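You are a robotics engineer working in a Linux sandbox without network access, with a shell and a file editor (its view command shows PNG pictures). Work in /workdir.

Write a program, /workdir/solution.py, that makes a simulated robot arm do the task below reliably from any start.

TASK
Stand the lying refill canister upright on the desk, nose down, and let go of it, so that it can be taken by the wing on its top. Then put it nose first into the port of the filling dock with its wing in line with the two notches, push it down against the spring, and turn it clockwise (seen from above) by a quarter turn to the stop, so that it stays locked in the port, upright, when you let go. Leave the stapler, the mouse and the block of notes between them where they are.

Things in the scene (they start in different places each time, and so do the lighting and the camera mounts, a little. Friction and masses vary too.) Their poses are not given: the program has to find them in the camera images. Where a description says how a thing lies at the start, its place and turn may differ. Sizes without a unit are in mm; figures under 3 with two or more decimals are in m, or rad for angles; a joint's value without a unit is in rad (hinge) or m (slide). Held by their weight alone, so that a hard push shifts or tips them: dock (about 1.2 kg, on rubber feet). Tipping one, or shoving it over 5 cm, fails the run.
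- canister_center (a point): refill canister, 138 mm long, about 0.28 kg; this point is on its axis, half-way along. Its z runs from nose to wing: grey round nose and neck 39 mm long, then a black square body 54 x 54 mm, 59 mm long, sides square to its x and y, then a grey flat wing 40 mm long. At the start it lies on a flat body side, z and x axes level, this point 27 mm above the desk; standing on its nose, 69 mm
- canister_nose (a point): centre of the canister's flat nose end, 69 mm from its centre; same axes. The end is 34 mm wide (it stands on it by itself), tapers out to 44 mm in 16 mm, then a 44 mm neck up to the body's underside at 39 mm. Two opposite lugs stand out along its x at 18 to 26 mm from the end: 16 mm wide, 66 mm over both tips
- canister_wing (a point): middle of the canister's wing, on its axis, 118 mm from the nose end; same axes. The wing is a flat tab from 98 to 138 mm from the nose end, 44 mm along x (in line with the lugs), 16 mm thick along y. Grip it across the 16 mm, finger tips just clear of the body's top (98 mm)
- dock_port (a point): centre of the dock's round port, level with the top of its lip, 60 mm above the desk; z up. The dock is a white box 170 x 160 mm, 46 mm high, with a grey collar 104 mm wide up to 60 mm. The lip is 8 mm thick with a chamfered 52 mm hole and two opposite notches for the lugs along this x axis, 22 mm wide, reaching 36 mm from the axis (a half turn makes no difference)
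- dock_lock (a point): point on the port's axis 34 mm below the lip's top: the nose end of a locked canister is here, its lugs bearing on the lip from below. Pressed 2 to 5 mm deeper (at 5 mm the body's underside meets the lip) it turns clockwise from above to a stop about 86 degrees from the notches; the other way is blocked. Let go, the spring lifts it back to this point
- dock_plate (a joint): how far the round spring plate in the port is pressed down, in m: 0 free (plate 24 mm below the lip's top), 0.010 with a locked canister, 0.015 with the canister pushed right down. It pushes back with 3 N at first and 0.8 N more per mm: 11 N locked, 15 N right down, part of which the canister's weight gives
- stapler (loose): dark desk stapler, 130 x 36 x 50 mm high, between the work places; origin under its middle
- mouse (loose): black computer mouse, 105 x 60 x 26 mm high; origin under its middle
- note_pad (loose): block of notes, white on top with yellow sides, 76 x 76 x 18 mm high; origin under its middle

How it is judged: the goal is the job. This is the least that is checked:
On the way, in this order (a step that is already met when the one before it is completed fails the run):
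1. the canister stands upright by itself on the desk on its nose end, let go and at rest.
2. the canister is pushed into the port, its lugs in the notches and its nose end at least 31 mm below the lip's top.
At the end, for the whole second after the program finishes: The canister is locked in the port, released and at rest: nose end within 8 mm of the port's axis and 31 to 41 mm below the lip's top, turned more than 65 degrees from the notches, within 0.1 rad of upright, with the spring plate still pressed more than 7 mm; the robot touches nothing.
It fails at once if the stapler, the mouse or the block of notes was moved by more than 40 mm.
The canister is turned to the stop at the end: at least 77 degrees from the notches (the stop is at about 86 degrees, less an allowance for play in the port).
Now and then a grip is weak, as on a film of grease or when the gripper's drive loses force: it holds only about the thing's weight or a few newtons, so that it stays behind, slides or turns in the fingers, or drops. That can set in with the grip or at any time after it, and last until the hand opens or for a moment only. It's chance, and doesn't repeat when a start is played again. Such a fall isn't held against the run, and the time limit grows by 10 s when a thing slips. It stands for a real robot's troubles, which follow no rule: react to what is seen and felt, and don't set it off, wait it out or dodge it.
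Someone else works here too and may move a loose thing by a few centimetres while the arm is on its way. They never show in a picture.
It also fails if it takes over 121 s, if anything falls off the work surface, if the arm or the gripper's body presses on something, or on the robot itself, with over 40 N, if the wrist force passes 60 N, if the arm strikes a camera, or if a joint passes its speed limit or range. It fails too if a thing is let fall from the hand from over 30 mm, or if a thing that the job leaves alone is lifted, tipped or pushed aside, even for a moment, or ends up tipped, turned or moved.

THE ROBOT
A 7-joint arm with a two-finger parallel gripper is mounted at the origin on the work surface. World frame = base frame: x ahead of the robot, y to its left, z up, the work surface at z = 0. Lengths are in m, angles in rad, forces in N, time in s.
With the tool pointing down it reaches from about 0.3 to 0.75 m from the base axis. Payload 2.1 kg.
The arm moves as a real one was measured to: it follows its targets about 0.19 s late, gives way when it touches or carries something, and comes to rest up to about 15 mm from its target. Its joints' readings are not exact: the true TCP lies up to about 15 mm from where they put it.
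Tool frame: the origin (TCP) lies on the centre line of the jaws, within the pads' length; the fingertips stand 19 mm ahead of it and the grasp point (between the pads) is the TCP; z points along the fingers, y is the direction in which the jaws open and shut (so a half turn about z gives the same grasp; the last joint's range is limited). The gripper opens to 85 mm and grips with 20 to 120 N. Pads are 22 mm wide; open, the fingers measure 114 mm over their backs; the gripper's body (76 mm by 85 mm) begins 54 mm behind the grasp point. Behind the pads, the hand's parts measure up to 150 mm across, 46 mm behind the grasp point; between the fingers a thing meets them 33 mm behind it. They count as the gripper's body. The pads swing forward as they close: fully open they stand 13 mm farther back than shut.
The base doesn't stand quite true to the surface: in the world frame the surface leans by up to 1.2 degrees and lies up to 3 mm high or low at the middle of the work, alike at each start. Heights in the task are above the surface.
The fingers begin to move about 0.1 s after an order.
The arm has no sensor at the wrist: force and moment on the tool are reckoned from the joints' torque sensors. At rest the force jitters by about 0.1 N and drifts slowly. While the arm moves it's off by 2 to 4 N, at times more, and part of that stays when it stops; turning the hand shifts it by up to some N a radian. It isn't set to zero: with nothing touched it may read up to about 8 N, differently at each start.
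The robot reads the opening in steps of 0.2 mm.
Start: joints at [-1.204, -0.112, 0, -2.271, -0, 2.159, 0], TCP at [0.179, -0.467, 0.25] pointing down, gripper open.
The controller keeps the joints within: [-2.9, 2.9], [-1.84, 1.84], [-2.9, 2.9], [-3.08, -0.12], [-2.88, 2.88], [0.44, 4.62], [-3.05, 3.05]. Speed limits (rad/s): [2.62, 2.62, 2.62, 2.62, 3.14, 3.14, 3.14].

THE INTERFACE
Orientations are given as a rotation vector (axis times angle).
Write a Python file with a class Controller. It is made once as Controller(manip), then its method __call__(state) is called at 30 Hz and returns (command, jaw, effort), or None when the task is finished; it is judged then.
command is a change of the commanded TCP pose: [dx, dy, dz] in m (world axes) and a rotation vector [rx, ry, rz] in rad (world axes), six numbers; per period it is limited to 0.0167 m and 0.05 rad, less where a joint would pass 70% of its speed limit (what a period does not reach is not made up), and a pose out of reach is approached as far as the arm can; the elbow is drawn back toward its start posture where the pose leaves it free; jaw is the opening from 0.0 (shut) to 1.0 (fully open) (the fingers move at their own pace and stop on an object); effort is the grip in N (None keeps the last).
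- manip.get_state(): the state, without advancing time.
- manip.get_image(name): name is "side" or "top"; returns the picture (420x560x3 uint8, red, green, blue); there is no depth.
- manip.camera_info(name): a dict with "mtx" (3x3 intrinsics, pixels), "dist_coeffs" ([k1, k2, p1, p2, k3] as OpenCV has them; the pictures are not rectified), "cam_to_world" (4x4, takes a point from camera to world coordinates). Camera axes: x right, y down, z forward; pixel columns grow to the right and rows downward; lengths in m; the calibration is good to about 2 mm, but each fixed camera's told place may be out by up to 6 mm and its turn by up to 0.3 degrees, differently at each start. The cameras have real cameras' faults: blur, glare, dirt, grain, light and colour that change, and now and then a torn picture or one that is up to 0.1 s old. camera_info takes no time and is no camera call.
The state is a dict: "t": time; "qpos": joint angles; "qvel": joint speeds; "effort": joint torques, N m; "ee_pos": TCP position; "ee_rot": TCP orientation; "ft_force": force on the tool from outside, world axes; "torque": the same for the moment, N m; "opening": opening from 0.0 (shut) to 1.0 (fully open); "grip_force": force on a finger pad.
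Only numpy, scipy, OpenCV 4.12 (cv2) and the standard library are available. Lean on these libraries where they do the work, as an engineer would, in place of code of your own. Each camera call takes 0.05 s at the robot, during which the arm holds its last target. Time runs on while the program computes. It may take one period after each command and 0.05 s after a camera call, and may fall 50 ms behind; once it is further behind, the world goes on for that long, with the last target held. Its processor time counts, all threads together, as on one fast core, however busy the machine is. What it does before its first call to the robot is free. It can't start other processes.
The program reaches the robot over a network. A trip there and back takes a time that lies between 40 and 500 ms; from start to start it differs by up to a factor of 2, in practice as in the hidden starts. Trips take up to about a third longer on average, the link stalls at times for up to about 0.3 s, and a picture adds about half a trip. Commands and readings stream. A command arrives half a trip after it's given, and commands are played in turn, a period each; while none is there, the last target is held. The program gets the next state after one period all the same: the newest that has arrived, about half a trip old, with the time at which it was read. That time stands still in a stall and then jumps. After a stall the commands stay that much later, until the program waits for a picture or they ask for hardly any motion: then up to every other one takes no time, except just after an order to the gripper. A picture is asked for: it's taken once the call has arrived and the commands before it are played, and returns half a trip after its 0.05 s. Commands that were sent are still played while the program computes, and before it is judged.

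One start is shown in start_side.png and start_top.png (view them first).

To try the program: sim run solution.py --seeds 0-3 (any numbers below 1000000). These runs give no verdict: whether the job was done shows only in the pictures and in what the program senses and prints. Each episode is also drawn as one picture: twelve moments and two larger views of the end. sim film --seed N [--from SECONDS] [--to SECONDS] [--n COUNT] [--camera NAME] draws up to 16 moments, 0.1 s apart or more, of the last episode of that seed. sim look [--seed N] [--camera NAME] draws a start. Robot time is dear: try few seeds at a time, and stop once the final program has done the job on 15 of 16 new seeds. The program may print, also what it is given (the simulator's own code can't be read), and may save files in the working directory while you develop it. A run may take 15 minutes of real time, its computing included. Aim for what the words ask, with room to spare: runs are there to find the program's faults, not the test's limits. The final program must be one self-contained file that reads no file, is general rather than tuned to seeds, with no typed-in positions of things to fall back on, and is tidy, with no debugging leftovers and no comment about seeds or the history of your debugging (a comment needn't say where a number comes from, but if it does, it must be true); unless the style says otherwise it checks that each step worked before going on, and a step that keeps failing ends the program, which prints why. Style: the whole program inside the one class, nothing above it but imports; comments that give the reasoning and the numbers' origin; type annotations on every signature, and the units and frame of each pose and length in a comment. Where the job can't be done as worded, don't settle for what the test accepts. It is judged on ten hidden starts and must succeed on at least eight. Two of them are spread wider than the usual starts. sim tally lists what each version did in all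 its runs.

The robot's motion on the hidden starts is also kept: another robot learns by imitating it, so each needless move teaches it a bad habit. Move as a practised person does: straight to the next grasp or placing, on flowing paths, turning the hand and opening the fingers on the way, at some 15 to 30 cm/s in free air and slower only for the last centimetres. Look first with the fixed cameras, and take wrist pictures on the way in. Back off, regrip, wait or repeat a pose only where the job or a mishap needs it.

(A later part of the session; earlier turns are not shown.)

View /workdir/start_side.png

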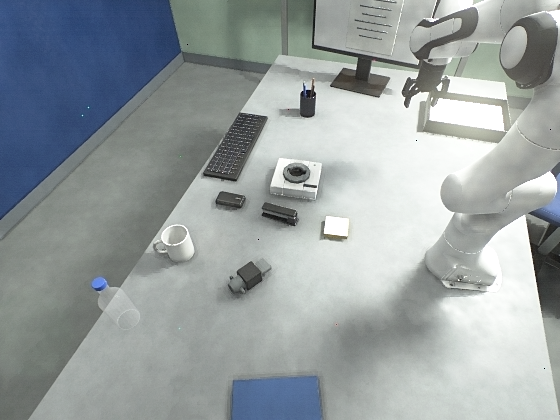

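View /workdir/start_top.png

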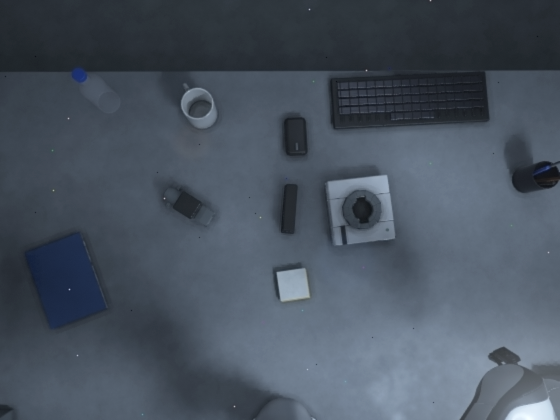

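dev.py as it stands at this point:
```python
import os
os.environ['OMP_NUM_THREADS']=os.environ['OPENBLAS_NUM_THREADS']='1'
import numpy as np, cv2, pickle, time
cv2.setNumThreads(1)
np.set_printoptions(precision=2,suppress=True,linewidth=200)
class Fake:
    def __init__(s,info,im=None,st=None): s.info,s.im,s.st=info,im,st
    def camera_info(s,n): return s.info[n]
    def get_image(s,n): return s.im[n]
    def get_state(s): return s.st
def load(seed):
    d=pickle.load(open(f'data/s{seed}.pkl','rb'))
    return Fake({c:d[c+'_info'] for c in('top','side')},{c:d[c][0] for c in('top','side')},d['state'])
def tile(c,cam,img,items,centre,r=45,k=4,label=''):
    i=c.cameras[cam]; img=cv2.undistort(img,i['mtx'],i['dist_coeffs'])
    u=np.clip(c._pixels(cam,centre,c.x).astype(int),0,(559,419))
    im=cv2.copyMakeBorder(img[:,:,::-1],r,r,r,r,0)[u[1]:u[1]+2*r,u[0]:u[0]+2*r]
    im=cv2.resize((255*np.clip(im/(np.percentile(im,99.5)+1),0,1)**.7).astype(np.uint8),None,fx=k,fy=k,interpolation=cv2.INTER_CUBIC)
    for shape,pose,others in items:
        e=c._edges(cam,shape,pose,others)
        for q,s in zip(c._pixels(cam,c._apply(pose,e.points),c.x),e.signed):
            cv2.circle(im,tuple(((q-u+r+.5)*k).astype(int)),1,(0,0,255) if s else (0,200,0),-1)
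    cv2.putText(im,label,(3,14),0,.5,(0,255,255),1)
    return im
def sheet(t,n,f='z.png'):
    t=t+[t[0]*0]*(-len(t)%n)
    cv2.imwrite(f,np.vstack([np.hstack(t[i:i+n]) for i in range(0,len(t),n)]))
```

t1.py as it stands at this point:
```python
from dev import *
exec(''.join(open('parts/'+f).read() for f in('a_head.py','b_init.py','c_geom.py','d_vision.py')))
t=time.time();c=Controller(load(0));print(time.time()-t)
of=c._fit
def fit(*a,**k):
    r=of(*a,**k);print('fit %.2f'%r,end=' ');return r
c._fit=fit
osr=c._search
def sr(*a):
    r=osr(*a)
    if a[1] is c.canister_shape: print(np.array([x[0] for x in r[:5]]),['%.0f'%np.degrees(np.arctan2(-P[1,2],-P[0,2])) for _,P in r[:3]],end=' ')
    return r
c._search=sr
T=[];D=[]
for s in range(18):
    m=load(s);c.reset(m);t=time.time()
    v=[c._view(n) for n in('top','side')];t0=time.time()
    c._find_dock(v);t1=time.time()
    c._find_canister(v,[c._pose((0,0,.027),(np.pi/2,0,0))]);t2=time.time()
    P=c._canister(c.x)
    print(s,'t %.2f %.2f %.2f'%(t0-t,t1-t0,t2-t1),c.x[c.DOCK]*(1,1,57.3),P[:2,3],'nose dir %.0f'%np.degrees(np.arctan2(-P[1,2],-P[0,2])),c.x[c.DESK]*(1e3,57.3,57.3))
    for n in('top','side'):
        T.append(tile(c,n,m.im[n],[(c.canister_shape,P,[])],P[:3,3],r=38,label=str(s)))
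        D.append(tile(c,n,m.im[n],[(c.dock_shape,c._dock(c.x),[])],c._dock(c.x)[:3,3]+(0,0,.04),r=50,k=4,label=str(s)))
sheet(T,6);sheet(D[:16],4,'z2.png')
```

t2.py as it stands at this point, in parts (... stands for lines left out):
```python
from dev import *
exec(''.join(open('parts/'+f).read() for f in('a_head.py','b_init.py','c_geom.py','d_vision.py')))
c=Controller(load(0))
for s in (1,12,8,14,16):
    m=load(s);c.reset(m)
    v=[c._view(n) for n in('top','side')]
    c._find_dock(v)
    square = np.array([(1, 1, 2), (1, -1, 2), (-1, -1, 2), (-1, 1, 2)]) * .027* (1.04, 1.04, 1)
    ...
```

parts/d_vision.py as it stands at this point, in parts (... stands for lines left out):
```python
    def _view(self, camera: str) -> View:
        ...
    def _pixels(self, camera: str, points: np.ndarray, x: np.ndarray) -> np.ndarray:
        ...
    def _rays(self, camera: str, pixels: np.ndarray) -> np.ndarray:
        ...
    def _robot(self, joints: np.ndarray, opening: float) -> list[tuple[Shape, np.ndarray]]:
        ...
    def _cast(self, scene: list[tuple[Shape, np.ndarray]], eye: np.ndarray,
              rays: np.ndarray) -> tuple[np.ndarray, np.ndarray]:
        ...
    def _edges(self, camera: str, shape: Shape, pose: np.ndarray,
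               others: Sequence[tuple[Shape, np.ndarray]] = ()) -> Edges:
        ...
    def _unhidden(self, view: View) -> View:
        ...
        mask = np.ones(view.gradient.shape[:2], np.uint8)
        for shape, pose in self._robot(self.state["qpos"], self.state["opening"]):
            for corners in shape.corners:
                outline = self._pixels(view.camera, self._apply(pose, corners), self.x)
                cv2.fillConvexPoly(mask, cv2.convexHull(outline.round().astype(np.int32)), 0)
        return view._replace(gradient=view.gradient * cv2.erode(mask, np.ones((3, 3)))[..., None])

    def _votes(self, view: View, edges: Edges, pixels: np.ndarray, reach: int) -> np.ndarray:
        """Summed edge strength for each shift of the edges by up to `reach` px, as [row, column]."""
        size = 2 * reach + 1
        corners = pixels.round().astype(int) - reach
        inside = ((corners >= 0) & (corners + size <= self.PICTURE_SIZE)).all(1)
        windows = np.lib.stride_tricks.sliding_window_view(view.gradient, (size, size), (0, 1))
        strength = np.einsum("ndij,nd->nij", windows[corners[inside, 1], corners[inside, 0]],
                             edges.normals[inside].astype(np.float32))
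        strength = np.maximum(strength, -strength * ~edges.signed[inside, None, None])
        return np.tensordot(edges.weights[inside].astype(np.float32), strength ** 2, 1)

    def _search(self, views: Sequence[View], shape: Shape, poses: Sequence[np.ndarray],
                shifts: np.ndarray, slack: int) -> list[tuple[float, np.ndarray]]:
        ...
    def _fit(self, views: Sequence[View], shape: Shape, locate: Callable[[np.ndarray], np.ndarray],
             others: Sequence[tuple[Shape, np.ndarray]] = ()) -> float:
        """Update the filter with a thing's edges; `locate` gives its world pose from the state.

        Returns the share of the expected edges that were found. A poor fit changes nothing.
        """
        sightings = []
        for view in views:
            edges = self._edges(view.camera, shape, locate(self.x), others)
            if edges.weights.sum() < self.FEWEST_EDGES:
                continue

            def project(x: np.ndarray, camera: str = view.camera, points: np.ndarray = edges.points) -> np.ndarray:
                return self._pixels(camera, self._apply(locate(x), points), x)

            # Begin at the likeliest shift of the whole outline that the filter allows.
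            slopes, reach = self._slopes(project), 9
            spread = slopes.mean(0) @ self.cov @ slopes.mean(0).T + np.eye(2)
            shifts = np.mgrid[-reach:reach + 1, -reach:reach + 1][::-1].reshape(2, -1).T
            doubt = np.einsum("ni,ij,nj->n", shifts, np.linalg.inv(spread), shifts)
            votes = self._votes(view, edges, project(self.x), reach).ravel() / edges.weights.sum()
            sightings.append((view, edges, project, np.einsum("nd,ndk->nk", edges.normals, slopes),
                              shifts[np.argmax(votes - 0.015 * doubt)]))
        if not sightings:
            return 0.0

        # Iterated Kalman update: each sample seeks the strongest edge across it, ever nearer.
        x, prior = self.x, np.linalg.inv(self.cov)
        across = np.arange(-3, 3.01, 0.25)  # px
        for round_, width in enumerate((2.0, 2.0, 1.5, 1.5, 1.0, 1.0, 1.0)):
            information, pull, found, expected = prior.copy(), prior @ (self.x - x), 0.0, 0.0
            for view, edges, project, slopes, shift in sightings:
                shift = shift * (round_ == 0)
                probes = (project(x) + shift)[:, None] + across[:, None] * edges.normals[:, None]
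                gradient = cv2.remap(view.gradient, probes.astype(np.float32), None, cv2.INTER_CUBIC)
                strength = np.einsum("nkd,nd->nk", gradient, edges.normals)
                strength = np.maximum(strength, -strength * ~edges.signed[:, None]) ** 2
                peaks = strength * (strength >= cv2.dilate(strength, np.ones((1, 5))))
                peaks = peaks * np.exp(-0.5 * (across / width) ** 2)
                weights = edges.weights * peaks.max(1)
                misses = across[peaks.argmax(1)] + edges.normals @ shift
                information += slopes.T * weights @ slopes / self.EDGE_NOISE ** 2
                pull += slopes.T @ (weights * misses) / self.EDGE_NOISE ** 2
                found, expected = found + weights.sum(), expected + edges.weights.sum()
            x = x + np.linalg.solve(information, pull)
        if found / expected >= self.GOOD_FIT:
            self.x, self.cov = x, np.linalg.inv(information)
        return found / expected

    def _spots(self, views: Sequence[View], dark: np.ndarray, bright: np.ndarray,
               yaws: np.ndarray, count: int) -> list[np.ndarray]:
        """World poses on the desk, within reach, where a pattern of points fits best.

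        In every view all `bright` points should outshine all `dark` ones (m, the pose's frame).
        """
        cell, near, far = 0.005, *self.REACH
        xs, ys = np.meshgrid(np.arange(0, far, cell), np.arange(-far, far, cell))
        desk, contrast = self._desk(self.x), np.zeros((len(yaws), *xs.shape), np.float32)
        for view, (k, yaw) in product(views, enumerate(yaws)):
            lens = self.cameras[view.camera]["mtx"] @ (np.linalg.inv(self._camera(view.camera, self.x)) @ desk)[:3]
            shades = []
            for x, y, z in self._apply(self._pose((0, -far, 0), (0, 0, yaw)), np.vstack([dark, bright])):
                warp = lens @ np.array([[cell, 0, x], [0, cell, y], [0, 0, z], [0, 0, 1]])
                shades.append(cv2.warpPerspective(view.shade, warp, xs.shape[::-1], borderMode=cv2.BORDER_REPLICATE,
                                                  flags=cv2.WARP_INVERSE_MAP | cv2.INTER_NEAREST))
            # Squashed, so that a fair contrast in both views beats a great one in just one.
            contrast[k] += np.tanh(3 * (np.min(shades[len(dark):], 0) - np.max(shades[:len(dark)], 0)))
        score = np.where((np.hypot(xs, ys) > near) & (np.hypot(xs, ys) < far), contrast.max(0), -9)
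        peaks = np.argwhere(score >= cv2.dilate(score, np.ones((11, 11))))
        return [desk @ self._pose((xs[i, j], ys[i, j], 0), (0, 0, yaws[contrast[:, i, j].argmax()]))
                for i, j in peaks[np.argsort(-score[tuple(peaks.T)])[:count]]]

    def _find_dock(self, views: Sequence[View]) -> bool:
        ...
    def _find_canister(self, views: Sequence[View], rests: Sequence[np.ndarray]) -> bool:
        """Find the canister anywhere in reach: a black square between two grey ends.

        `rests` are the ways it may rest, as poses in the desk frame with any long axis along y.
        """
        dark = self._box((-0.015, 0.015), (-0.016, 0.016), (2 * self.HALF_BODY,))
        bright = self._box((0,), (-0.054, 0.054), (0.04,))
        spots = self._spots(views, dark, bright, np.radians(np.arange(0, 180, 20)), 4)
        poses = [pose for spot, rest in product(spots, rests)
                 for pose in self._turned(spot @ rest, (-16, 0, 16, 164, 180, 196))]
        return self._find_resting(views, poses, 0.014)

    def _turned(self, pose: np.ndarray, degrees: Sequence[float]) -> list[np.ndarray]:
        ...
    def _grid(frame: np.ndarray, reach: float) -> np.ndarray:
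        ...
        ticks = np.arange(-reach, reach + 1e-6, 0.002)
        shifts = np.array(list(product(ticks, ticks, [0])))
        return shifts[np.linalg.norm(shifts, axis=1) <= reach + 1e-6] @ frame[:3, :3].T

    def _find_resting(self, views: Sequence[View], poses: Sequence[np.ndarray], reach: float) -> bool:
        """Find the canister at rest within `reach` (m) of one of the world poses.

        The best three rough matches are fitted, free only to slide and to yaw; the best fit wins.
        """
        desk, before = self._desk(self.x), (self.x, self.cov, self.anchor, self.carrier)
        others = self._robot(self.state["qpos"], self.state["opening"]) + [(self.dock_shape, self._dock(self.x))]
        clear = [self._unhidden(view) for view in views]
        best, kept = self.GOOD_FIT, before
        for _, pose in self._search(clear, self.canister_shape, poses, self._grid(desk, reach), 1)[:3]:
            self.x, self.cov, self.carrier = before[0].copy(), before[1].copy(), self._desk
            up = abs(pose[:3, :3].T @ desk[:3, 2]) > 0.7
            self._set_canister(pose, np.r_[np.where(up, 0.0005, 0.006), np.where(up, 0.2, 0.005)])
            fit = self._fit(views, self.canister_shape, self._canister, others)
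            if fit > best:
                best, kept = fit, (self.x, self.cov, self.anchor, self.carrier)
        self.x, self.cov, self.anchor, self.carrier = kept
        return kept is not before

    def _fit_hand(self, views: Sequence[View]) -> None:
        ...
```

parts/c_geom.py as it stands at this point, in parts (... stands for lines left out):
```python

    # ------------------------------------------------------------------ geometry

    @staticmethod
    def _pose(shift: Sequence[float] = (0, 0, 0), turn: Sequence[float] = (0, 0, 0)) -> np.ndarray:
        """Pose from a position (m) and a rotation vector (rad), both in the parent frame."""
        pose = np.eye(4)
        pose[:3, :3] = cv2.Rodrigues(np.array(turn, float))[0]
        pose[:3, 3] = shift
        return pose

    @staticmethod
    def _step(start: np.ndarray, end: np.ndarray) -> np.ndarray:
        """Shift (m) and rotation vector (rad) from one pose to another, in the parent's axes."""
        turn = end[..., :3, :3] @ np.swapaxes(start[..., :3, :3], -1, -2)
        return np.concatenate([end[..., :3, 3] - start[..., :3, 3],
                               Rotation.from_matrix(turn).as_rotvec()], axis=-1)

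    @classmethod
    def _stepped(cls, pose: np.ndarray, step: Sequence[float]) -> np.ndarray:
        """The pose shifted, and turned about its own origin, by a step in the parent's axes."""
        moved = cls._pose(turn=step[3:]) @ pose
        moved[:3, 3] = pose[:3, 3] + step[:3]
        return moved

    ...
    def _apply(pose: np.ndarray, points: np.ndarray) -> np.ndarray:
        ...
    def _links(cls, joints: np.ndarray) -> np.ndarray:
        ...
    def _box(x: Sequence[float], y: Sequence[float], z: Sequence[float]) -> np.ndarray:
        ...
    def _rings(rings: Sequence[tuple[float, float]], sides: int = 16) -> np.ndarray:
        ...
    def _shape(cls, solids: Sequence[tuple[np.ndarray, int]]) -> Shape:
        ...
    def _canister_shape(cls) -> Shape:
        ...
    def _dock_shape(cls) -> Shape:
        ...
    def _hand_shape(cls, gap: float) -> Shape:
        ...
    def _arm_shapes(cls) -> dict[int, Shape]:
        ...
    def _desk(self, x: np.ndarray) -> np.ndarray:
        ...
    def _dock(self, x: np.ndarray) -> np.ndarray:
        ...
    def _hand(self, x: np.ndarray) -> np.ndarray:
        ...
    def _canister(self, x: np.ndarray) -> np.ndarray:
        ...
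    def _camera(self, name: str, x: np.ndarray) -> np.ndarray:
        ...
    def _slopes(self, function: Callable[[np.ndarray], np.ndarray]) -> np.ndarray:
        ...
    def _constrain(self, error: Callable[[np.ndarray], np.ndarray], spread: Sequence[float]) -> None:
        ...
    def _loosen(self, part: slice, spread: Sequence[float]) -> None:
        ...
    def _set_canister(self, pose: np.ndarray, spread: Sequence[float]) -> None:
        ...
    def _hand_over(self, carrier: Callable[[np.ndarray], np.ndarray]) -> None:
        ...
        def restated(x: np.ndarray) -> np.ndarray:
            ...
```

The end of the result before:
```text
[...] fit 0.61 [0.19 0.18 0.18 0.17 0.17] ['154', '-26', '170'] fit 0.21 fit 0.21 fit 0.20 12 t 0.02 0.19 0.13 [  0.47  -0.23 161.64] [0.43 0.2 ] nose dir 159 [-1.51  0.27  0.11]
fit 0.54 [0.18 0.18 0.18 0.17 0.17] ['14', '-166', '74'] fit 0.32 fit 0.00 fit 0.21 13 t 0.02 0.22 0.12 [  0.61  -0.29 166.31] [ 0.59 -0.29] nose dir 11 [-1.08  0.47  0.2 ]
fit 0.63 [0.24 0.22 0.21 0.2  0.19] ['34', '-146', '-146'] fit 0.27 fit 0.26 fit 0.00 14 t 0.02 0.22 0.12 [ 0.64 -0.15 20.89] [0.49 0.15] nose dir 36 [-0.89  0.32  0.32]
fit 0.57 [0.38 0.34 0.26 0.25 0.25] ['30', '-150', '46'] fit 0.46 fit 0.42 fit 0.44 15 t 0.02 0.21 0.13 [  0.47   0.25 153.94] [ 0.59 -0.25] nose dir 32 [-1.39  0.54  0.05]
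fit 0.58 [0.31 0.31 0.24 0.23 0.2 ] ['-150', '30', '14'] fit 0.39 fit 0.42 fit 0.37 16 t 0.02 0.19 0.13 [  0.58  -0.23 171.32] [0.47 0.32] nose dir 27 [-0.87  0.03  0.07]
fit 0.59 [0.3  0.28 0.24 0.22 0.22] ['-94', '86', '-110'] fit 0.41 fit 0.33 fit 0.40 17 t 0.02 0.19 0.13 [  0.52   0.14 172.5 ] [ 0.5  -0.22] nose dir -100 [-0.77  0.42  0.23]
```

```bash
cd /workdir; cat > gt.py <<'E'
GT={0:(.5,-.1,29),1:(.47,.36,-18),2:(.47,-.15,-127),3:(.49,.18,125),4:(.45,-.2,73),5:(.6,.27,-117),6:(.54,-.16,89),7:(.6,.17,-125),8:(.58,-.3,-118),9:(.62,.25,113),10:(.63,-.15,50),11:(.53,-.18,-108),12:(.43,.19,75),13:(.6,.32,-89),14:(.49,.15,124),15:(.59,-.25,32),16:(.47,.32,27),17:(.5,-.22,-100)}
E
cat > t3.py <<'E'
from dev import *
from gt import GT
exec(''.join(open('parts/'+f).read() for f in('a_head.py','b_init.py','c_geom.py','d_vision.py')))
c=Controller(load(0));rest=c._pose((0,0,.027),(np.pi/2,0,0))
out={}
for s,(x,y,a) in GT.items():
    m=load(s);c.reset(m)
    v=[c._view(n) for n in('top','side')]
    c._find_dock(v);b=(c.x.copy(),c.cov.copy());res=[]
    for fl in(0,180):
        c.x,c.cov=b[0].copy(),b[1].copy()
        c._find_resting(v,c._turned(c._desk(c.x)@c._pose((x,y,0))@rest,[a-90+fl]),.02)
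        P=c._canister(c.x);r=[]
        for w in v:
            e=c._edges(w.camera,c.canister_shape,P);px=c._pixels(w.camera,c._apply(P,e.points),c.x)
            g=cv2.remap(w.gradient,px[None].astype(np.float32),None,cv2.INTER_CUBIC)[0]
            n=(g*e.normals).sum(1);t=g[:,0]*e.normals[:,1]-g[:,1]*e.normals[:,0]
            n=np.where(e.signed,np.maximum(n,0),abs(n))
            f=np.maximum(n**2-3*t**2,0)
            r+=[np.average(n**2,weights=e.weights),np.average(f,weights=e.weights),f[e.signed].mean(),f[~e.signed].mean()]
        res.append(np.array(r))
        if fl==0: out[s]=(P,b,c.x.copy())
    print(s,res[0],res[0]-res[1])
pickle.dump(out,open('data/gt.pkl','wb'))
E
python3 t3.py
```

```text
0 [0.32 0.24 0.28 0.1  0.43 0.35 0.41 0.19] [-0.   -0.   -0.    0.04  0.08  0.08  0.06  0.09]
1 [0.34 0.27 0.29 0.12 0.39 0.33 0.44 0.14] [0.03 0.03 0.   0.06 0.03 0.03 0.04 0.02]
2 [0.27 0.21 0.2  0.12 0.38 0.3  0.38 0.16] [0.02 0.01 0.01 0.02 0.07 0.07 0.07 0.07]
3 [0.33 0.26 0.29 0.12 0.39 0.33 0.39 0.16] [-0.02 -0.01  0.   -0.    0.14  0.13  0.14  0.09]
4 [0.39 0.29 0.28 0.17 0.38 0.3  0.35 0.18] [0.03 0.04 0.02 0.05 0.13 0.13 0.11 0.11]
5 [0.34 0.26 0.27 0.13 0.37 0.31 0.41 0.12] [0.06 0.06 0.03 0.05 0.02 0.03 0.05 0.  ]
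6 [0.37 0.31 0.35 0.06 0.44 0.35 0.42 0.2 ] [0.02 0.02 0.01 0.   0.12 0.11 0.1  0.12]
7 [0.42 0.35 0.39 0.11 0.37 0.3  0.37 0.13] [0.05 0.04 0.01 0.02 0.03 0.02 0.01 0.06]
8 [0.34 0.27 0.31 0.16 0.41 0.32 0.37 0.19] [0.05 0.05 0.04 0.02 0.06 0.07 0.06 0.09]
9 [0.3  0.23 0.25 0.12 0.5  0.42 0.52 0.15] [ 0.    0.   -0.01  0.02  0.14  0.14  0.15  0.07]
10 [0.41 0.33 0.34 0.09 0.43 0.35 0.43 0.18] [0.01 0.02 0.01 0.04 0.1  0.11 0.1  0.1 ]
11 [0.28 0.21 0.19 0.14 0.46 0.38 0.4  0.3 ] [0.03 0.02 0.01 0.06 0.18 0.16 0.11 0.26]
12 [0.23 0.17 0.12 0.18 0.44 0.36 0.46 0.16] [0.03 0.03 0.01 0.06 0.11 0.11 0.12 0.06]
13 [0.31 0.23 0.27 0.1  0.47 0.4  0.5  0.23] [0.06 0.07 0.05 0.05 0.1  0.1  0.09 0.13]
14 [0.39 0.32 0.33 0.14 0.39 0.32 0.36 0.18] [ 0.01  0.01 -0.02  0.04  0.15  0.13  0.11  0.15]
15 [0.42 0.34 0.38 0.16 0.42 0.35 0.45 0.13] [0.02 0.02 0.   0.07 0.06 0.06 0.06 0.05]
16 [0.27 0.22 0.22 0.11 0.5  0.43 0.52 0.25] [ 0.02  0.02 -0.01  0.04  0.07  0.07  0.02  0.14]
17 [0.35 0.29 0.32 0.17 0.41 0.34 0.38 0.22] [0.03 0.02 0.02 0.07 0.15 0.14 0.11 0.15]
```

```bash
cd /workdir; cat > t4.py <<'E'
from dev import *
src=''.join(open('parts/'+f).read() for f in('a_head.py','b_init.py','c_geom.py','d_vision.py'))
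G=pickle.load(open('data/gt.pkl','rb'))
base="np.tanh(3 * (np.min(shades[len(dark):], 0) - np.max(shades[:len(dark)], 0)))"
for name,v in dict(base=base,mean="np.tanh(2*(np.mean(shades[len(dark):], 0) - np.mean(shades[:len(dark)], 0)))",
  minmean="np.tanh(2*(np.min(shades[len(dark):], 0) - np.mean(shades[:len(dark)], 0)))",
  meanmax="np.tanh(2*(np.mean(shades[len(dark):], 0) - np.max(shades[:len(dark)], 0)))").items():
  for lat in (0,1):
    exec(src.replace(base,v));c=Controller(load(0));out=[]
    for s,(P,b,_) in G.items():
        c.reset(load(s));c.x,c.cov=b;vs=[c._view(n) for n in('top','side')]
        dark = c._box((-0.015, 0.015), (-0.016, 0.016), (.054,))
        bright = c._box((0,), (-0.054, 0.054), (0.04,)) if not lat else c._box((-.008,.008), (-0.05, 0.05), (0.04,))
        sp=[p for p in c._spots(vs,dark,bright,np.radians(np.arange(0,180,15)),15) if np.linalg.norm(p[:2,3]-c.x[c.DOCK][:2])>.1]
        d=[np.linalg.norm(p[:2,3]-P[:2,3]) for p in sp];i=np.argmin(d)
        out.append('%d/%.0f/%.0f'%(i,d[i]*1e3,np.degrees(np.arccos(abs(sp[i][:3,1]@P[:3,2])))))
    print(name,lat,' '.join(out))
E
python3 t4.py
```

```text
base 0 1/8/1 1/4/4 3/8/7 1/5/10 1/4/2 1/8/4 1/5/1 0/2/11 2/11/1 1/2/7 2/1/10 1/6/3 1/9/71 1/15/89 1/9/79 1/4/2 1/3/3 0/8/5
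base 1 0/8/1 1/6/4 2/8/7 0/3/10 0/9/2 0/10/4 0/3/1 0/5/4 1/4/1 1/3/7 1/1/10 1/6/87 1/2/4 1/9/76 0/9/79 0/16/2 1/6/3 0/3/5
mean 0 1/13/89 1/27/49 2/3/8 1/3/10 3/9/2 1/10/4 2/14/89 4/9/86 2/21/1 1/17/68 5/1/10 1/1/72 1/13/71 1/13/76 2/9/86 1/14/2 3/3/3 0/13/85
mean 1 1/8/1 1/32/49 3/3/8 1/3/10 2/9/2 1/5/4 0/14/89 4/9/86 2/21/1 1/17/68 3/11/5 1/6/87 1/13/71 1/13/89 1/9/79 1/4/2 4/3/3 0/13/85
minmean 0 1/13/89 1/27/49 2/8/7 1/5/10 1/9/2 1/5/4 2/4/1 4/2/11 2/21/1 1/17/68 4/1/10 1/6/87 1/24/71 1/11/76 1/9/86 1/16/2 3/3/3 2/8/5
minmean 1 1/8/1 3/10/4 3/8/7 1/3/10 1/9/2 1/10/4 1/3/1 4/9/4 2/21/1 1/3/7 3/1/10 1/6/87 2/8/4 1/11/76 0/9/79 2/11/2 2/6/3 2/3/5
meanmax 0 1/9/89 1/4/4 1/3/8 1/3/10 1/4/2 1/10/4 2/14/89 1/5/86 3/4/1 1/2/7 2/1/10 1/1/78 1/9/71 1/9/89 1/9/79 1/1/13 1/3/3 0/8/5
meanmax 1 1/8/1 1/4/4 2/3/8 1/3/10 1/9/2 1/5/4 1/14/89 1/4/86 2/4/1 1/2/7 2/1/10 1/6/87 1/9/71 1/9/76 1/9/79 1/4/2 1/3/3 0/13/85
```

```bash
cd /workdir; python3 - <<'E'
p='parts/d_vision.py';s=open(p).read()
s=s.replace('''        spots = self._spots(views, dark, bright, np.radians(np.arange(0, 180, 20)), 4)
        poses = [pose for spot, rest in product(spots, rests)
                 for pose in self._turned(spot @ rest, (-16, 0, 16, 164, 180, 196))]
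        return self._find_resting(views, poses, 0.014)
''','''        spots = self._spots(views, dark, bright, np.radians(np.arange(0, 180, 20)), 6)
        poses = [pose for spot, rest in product(spots, rests)
                 if np.linalg.norm(spot[:3, 3] - self._dock(self.x)[:3, 3]) > 0.09
                 for pose in self._turned(spot @ rest, range(0, 180, 15))]
        _, pose = self._search(views, self.canister_shape, poses, self._grid(self._desk(self.x), 0.02), 1)[0]
        # Nose and wing look much alike, so both ways round are fitted and compared.
        return self._find_resting(views, self._turned(pose, (0, 180)), 0.006)
''')
s=s.replace("The best three rough","The best two rough").replace("1)[:3]:","1)[:2]:")
s=s.replace('''                strength = np.einsum("nkd,nd->nk", gradient, edges.normals)
                strength = np.maximum(strength, -strength * ~edges.signed[:, None]) ** 2
''','''                strength = self._strength(gradient, edges.normals[:, None], edges.signed[:, None])
''')
s=s.replace('''        strength = np.einsum("ndij,nd->nij", windows[corners[inside, 1], corners[inside, 0]],
                             edges.normals[inside].astype(np.float32))
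        strength = np.maximum(strength, -strength * ~edges.signed[inside, None, None])
        return np.tensordot(edges.weights[inside].astype(np.float32), strength ** 2, 1)
''','''        strength = self._strength(np.moveaxis(windows[corners[inside, 1], corners[inside, 0]], 1, -1),
                                  edges.normals[inside, None, None], edges.signed[inside, None, None])
        return np.tensordot(edges.weights[inside].astype(np.float32), strength, 1)
''')
s=s.replace('''    def _votes(''','''    @staticmethod
    def _strength(gradient: np.ndarray, normals: np.ndarray, signed: np.ndarray) -> np.ndarray:
        """From 0 to 1, how well gradients fit edges. One over 30 degrees askew counts nothing."""
        normals = normals.astype(np.float32)
        across = gradient[..., 0] * normals[..., 0] + gradient[..., 1] * normals[..., 1]
        askew = gradient[..., 0] * normals[..., 1] - gradient[..., 1] * normals[..., 0]
        return np.maximum(across ** 2 - 3 * askew ** 2, 0) * ((across > 0) | ~signed)

    def _votes(''')
s=s.replace("(2.0, 2.0, 1.5, 1.5, 1.0, 1.0, 1.0)","(2.0, 2.0, 1.5, 1.5, 1.0, 1.0, 0.7)")
open(p,'w').write(s)
E
python3 t1.py
cat > t5.py <<'E'
from dev import *
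import sys
exec(''.join(open('parts/'+f).read() for f in('a_head.py','b_init.py','c_geom.py','d_vision.py')))
d=pickle.load(open(sys.argv[1],'rb'));m=Fake(d['info'],d['pics'][0],d['pics'][0]['st']);c=Controller(m)
v=[c._view(n) for n in('top','side')];c._find_dock(v);c._find_canister(v,[c._pose((0,0,.027),(np.pi/2,0,0))])
of=c._fit
def fit(*a,**k):
    r=of(*a,**k);print('fit %.2f'%r,end=' ');return r
c._fit=fit
for rep in range(2):
  T=[]
  for p in d['pics']:
    m.im=p;m.st=p['st'];v=[c._view(n) for n in('top','side')];h0=c._hand(c.x);t=time.time()
    c._fit_hand(v);h=c._hand(c.x);J=c._slopes(lambda x:c._hand(x)[:3,3])
    print('%.2f'%(time.time()-t),(h-h0)[:3,3]*1e3,'tot',(h[:3,3]-m.st['ee_pos'])*1e3,'sd',np.sqrt(np.diag(J@c.cov@J.T))*1e3,c.x[c.JOINTS]*1e3)
    (sh,_),*o=c._robot(m.st['qpos'],m.st['opening'])
    for n in('top','side'): T.append(tile(c,n,p[n],[(sh,h,o)],h[:3,3]-.05*h[:3,2],k=5))
  print(c.x[:12]*1e3,c.x[c.DESK]*1e3)
sheet(T,4)
T=[]
for p in d['pics'][1::2]:
  for n in('top','side'):
    im=p[n][:,:,::-1].copy()
    for sh,P in c._robot(p['st']['qpos'],1)[1:]:
        for k in sh.corners: cv2.polylines(im,[cv2.convexHull(c._pixels(n,c._apply(P,k),c.x).astype(np.int32))],True,(0,0,255))
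    T.append(im)
sheet(T,3,'z2.png')
E
python3 t5.py data/e1_482897.pkl;python3 t5.py data/e1_455052.pkl
```

View /workdir/z.png

View /workdir/z2.png

```text
0.5751655101776123
fit 0.49 [0.25 0.22 0.21 0.19 0.19] ['-150', '-15', '-105'] [0.28 0.25] ['30', '-150'] fit 0.28 fit 0.24 0 t 0.02 0.19 0.15 [  0.51   0.29 152.27] [ 0.5 -0.1] nose dir 28 [-1.76  0.27  0.33]
fit 0.55 [0.2  0.19 0.19 0.18 0.17] ['-25', '-95', '-10'] [0.21 0.19] ['-25', '155'] fit 0.29 fit 0.26 1 t 0.02 0.14 0.17 [ 0.61 -0.3  25.72] [0.47 0.36] nose dir -20 [-1.23  0.75  0.41]
fit 0.50 [0.22 0.15 0.15 0.14 0.12] ['-130', '-115', '-80'] [0.22 0.21] ['-130', '50'] fit 0.25 fit 0.22 2 t 0.02 0.14 0.14 [  0.64   0.28 156.62] [ 0.47 -0.15] nose dir -127 [-0.99  0.38  0.19]
fit 0.44 [0.23 0.22 0.19 0.18 0.17] ['130', '-20', '-110'] [0.24 0.19] ['130', '-50'] fit 0.29 fit 0.24 3 t 0.02 0.12 0.14 [ 0.57 -0.29  4.89] [0.49 0.18] nose dir 125 [-0.33  0.01  0.03]
fit 0.46 [0.2  0.18 0.17 0.16 0.16] ['-110', '-10', '-20'] [0.24 0.21] ['70', '-110'] fit 0.29 fit 0.22 4 t 0.02 0.13 0.14 [  0.6    0.33 155.88] [ 0.45 -0.2 ] nose dir 73 [-1.79  0.17  0.18]
fit 0.51 [0.21 0.17 0.17 0.15 0.15] ['-110', '-180', '55'] [0.21 0.21] ['-110', '70'] fit 0.27 fit 0.23 5 t 0.02 0.13 0.14 [  0.54  -0.3  167.7 ] [0.6  0.28] nose dir -115 [-1.35  0.24  0.06]
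fit 0.51 [0.3  0.22 0.18 0.16 0.15] ['90', '-180', '-175'] [0.31 0.24] ['90', '-90'] fit 0.33 fit 0.26 6 t 0.02 0.18 0.18 [  0.54   0.14 172.86] [ 0.54 -0.16] nose dir 89 [-1.14  0.46  0.07]
fit 0.43 [0.25 0.19 0.17 0.16 0.16] ['-130', '-115', '-40'] [0.25 0.24] ['-130', '50'] fit 0.31 fit 0.28 7 t 0.02 0.19 0.18 [  0.5   -0.26 164.4 ] [0.6  0.17] nose dir -125 [-0.53  0.04  0.19]
fit 0.47 [0.2  0.18 0.18 0.14 0.14] ['-110', '55', '-20'] [0.2 0.2] ['-110', '70'] fit 0.26 fit 0.19 8 t 0.02 0.19 0.19 [ 0.54  0.29 16.49] [ 0.58 -0.3 ] nose dir -118 [0.28 0.37 0.16]
fit 0.42 [0.24 0.2  0.2  0.19 0.19] ['110', '-160', '-20'] [0.23 0.22] ['110', '-70'] fit 0.31 fit 0.23 9 t 0.02 0.18 0.20 [ 0.64 -0.17 15.95] [0.62 0.25] nose dir 114 [-0.73  0.4   0.29]
fit 0.49 [0.26 0.2  0.19 0.17 0.15] ['-130', '165', '-40'] [0.3  0.27] ['50', '-130'] fit 0.34 fit 0.29 10 t 0.02 0.18 0.19 [  0.66   0.21 159.69] [ 0.63 -0.15] nose dir 50 [-1.37  0.43  0.36]
fit 0.32 [0.22 0.2  0.16 0.15 0.14] ['-115', '-100', '-25'] [0.23 0.17] ['-115', '65'] fit 0.25 fit 0.18 11 t 0.02 0.19 0.19 [  0.53   0.22 153.03] [ 0.53 -0.18] nose dir -109 [-0.56  0.08  0.18]
fit 0.52 [0.19 0.16 0.15 0.13 0.13] ['-115', '-100', '-75'] [0.19 0.19] ['-115', '65'] fit 0.18 fit 0.25 12 t 0.02 0.19 0.15 [  0.48  -0.23 161.61] [0.43 0.2 ] nose dir 70 [-1.42  0.32  0.16]
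fit 0.45 [0.23 0.17 0.15 0.15 0.14] ['-95', '-80', '-80'] [0.23 0.18] ['-95', '85'] fit 0.31 fit 0.23 13 t 0.02 0.19 0.17 [  0.61  -0.29 166.5 ] [0.6  0.32] nose dir -90 [-1.09  0.37  0.07]
fit 0.55 [0.22 0.19 0.14 0.14 0.13] ['-55', '35', '-85'] [0.3  0.24] ['125', '-55'] fit 0.32 fit 0.26 14 t 0.02 0.19 0.17 [ 0.64 -0.15 20.87] [0.49 0.15] nose dir 124 [-0.93  0.26  0.23]
fit 0.47 [0.29 0.21 0.19 0.19 0.18] ['-150', '-15', '-60'] [0.3  0.29] ['30', '-150'] fit 0.35 fit 0.31 15 t 0.02 0.19 0.19 [  0.47   0.25 154.  ] [ 0.59 -0.25] nose dir 32 [-0.93  0.46  0.08]
fit 0.49 [0.24 0.18 0.18 0.16 0.15] ['-150', '15', '-60'] [0.27 0.25] ['30', '-150'] fit 0.33 fit 0.29 16 t 0.02 0.19 0.17 [  0.58  -0.23 171.31] [0.47 0.32] nose dir 27 [-0.87  0.13  0.09]
fit 0.50 [0.24 0.21 0.19 0.17 0.17] ['-95', '-175', '-180'] [0.24 0.23] ['-95', '85'] fit 0.30 fit 0.23 17 t 0.02 0.19 0.20 [  0.52   0.14 172.53] [ 0.5  -0.22] nose dir -100 [-0.51  0.4   0.17]
fit 0.33 0.03 [ 2.06  0.98 -0.3 ] tot [ 2.06  0.98 -0.3 ] sd [2.38 1.86 2.33] [ 2.24  0.26  2.19 -0.36  0.51 -0.02 -0.26]
fit 0.41 0.02 [-0.67  0.69 -0.76] tot [ 0.27  2.84 -1.04] sd [1.98 1.96 1.97] [ 2.5   0.46  2.38 -1.8   0.84 -0.78 -0.28]
fit 0.38 0.03 [ 0.18 -1.25 -0.36] tot [ 0.64  2.14 -0.82] sd [1.45 1.95 1.85] [ 1.27  1.11  1.2  -1.74  3.14  1.29 -1.24]
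fit 0.33 0.02 [-1.48 -0.17 -0.75] tot [-2.35  1.34 -2.25] sd [1.59 1.74 1.62] [ 1.27  0.89  1.55 -3.52  4.73  4.71 -1.34]
fit 0.23 0.02 [0.   0.25 0.12] tot [-1.02  2.13 -1.35] sd [1.16 1.55 1.48] [ 1.43  0.68  1.81 -3.5   4.98  4.74 -1.21]
fit 0.15 0.02 [0. 0. 0.] tot [-1.11  2.11 -1.37] sd [1.15 1.58 1.52] [ 1.43  0.68  1.81 -3.5   4.98  4.74 -1.21]
fit 0.25 0.02 [-0.14  3.34  0.38] tot [-1.6   6.08 -2.02] sd [0.95 1.42 1.59] [ 2.88 -0.    4.32 -1.74  8.75  5.17 -1.62]
fit 0.28 0.02 [-0.55 -0.5  -0.68] tot [-1.96  1.75 -1.58] sd [1.   1.46 1.35] [ 2.77  0.36  4.52 -2.73  9.14  6.87 -0.46]
[-0.94 -1.44 -1.6  -0.27 -1.11  1.11 -0.4   0.29 -1.16  0.15 -0.66  0.99] [-0.11  0.3   1.04]
fit 0.32 0.02 [-0.13  0.08 -0.02] tot [ 4.88  1.32 -0.83] sd [1.1  0.94 1.23] [ 2.59  0.05  4.45 -3.13  9.31  6.94 -0.78]
fit 0.40 0.02 [-0.11  0.05 -0.02] tot [ 2.47  4.09 -0.73] sd [1.06 1.05 1.23] [ 2.67 -0.09  4.32 -3.29  9.45  6.69 -0.99]
fit 0.39 0.03 [ 0.14 -0.09 -0.04] tot [ 3.65  4.71 -0.02] sd [0.88 1.26 1.42] [ 2.62  0.21  4.22 -2.98  9.91  6.87 -1.19]
fit 0.36 0.03 [-0.09 -0.04 -0.02] tot [-1.88  3.08 -1.9 ] sd [1.15 1.19 1.33] [ 2.64  0.14  4.15 -3.09  9.94  7.05 -1.14]
fit 0.23 0.03 [ 0.06 -0.    0.03] tot [-0.61  4.65 -0.63] sd [0.89 1.17 1.22] [ 2.64  0.17  4.16 -3.02  9.78  7.15 -1.64]
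fit 0.20 0.02 [-0.11  0.04  0.05] tot [-0.94  4.76 -0.59] sd [0.86 1.16 1.25] [ 2.79 -0.14  4.14 -3.26  9.82  7.02 -1.32]
fit 0.27 0.02 [ 0.03  0.36 -0.08] tot [-1.81  6.5  -2.7 ] sd [0.77 1.25 1.43] [ 2.81  0.18  4.32 -2.65 10.75  7.06 -1.74]
fit 0.29 0.03 [-0.17 -0.25 -0.25] tot [-2.03  1.37 -1.7 ] sd [0.84 1.26 1.24] [ 2.68  0.37  4.34 -2.94 10.96  7.65 -1.04]
[-0.68 -1.82 -2.42 -0.35 -1.23  1.1  -0.5   0.6  -1.86  0.34 -0.85  1.33] [-0.37  0.2   0.98]
fit 0.29 0.02 [ 3.05  1.69 -1.35] tot [ 3.05  1.69 -1.35] sd [2.46 2.02 2.33] [ 3.34  1.91  3.25 -0.91  1.19  0.2   0.08]
fit 0.35 0.02 [-0.9   0.63 -0.84] tot [ 0.22  4.1  -2.14] sd [1.98 2.18 2.02] [ 3.48  2.    3.3  -2.61  1.34 -0.81 -0.1 ]
fit 0.34 0.03 [-0.22 -1.2  -0.94] tot [ 0.26  3.67 -2.38] sd [1.6  2.1  1.99] [ 2.36  3.48  2.12 -2.6   2.38  0.84 -0.17]
fit 0.38 0.03 [-1.64 -0.03 -0.91] tot [-2.78  2.87 -4.02] sd [1.69 1.9  1.76] [ 2.47  3.37  2.85 -4.57  4.01  5.03 -0.55]
fit 0.36 0.02 [-0.23  0.88  0.24] tot [-2.34  3.92 -2.92] sd [1.17 1.6  1.52] [ 3.18  2.77  3.8  -4.68  4.54  4.68 -0.22]
fit 0.24 0.03 [-0.41  0.39 -0.12] tot [-2.93  4.21 -3.09] sd [1.11 1.54 1.55] [ 3.51  2.61  4.19 -5.    5.37  4.01  0.51]
fit 0.29 0.03 [0.23 2.22 0.38] tot [-2.9   7.01 -3.76] sd [0.95 1.42 1.61] [ 4.54  2.25  5.51 -3.27  7.94  4.72  0.49]
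fit 0.28 0.03 [-0.21 -0.27 -0.29] tot [-3.08  3.41 -3.04] sd [1.06 1.43 1.39] [ 4.37  2.43  5.55 -3.67  8.33  5.32  1.61]
[-1.32 -1.85 -0.86  1.17 -0.96  2.18  0.    0.47 -3.27  0.99  1.01  1.49] [-0.48 -0.28  3.92]
fit 0.32 0.03 [-0.11  0.24 -0.24] tot [ 5.64  2.81 -2.65] sd [1.12 0.92 1.25] [ 4.21  2.3   5.65 -4.34  8.43  5.3   1.49]
fit 0.34 0.02 [-0.05  0.01  0.  ] tot [ 1.99  5.94 -2.47] sd [1.11 1.02 1.25] [ 4.25  2.21  5.56 -4.42  8.52  5.2   1.4 ]
fit 0.34 0.03 [ 0.14 -0.01  0.09] tot [ 3.13  6.98 -1.43] sd [0.91 1.22 1.46] [ 4.16  2.2   5.58 -4.3   9.01  5.31  1.05]
fit 0.41 0.03 [-0.1  -0.04 -0.03] tot [-1.91  5.16 -3.49] sd [1.18 1.18 1.35] [ 4.17  2.15  5.55 -4.42  9.    5.52  0.97]
fit 0.38 0.03 [-0.03  0.05  0.03] tot [-2.34  5.91 -2.37] sd [0.88 1.18 1.24] [ 4.24  2.05  5.62 -4.47  8.89  5.48  0.79]
fit 0.27 0.03 [-0.12  0.01 -0.03] tot [-2.75  5.9  -2.44] sd [0.86 1.18 1.27] [ 4.33  1.94  5.53 -4.61  9.23  5.22  1.2 ]
fit 0.30 0.03 [ 0.1   0.32 -0.12] tot [-3.31  7.32 -4.3 ] sd [0.78 1.27 1.45] [ 4.26  2.37  5.8  -4.01  9.81  5.42  0.86]
fit 0.29 0.03 [-0.07 -0.13 -0.12] tot [-3.31  3.3  -3.26] sd [0.89 1.25 1.26] [ 4.1   2.46  5.83 -4.15 10.02  5.6   1.61]
[-1.38 -1.97 -2.15  1.09 -1.05  2.15 -0.29  0.76 -3.83  1.02  1.19  1.5 ] [-0.63 -0.06  4.1 ]
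```

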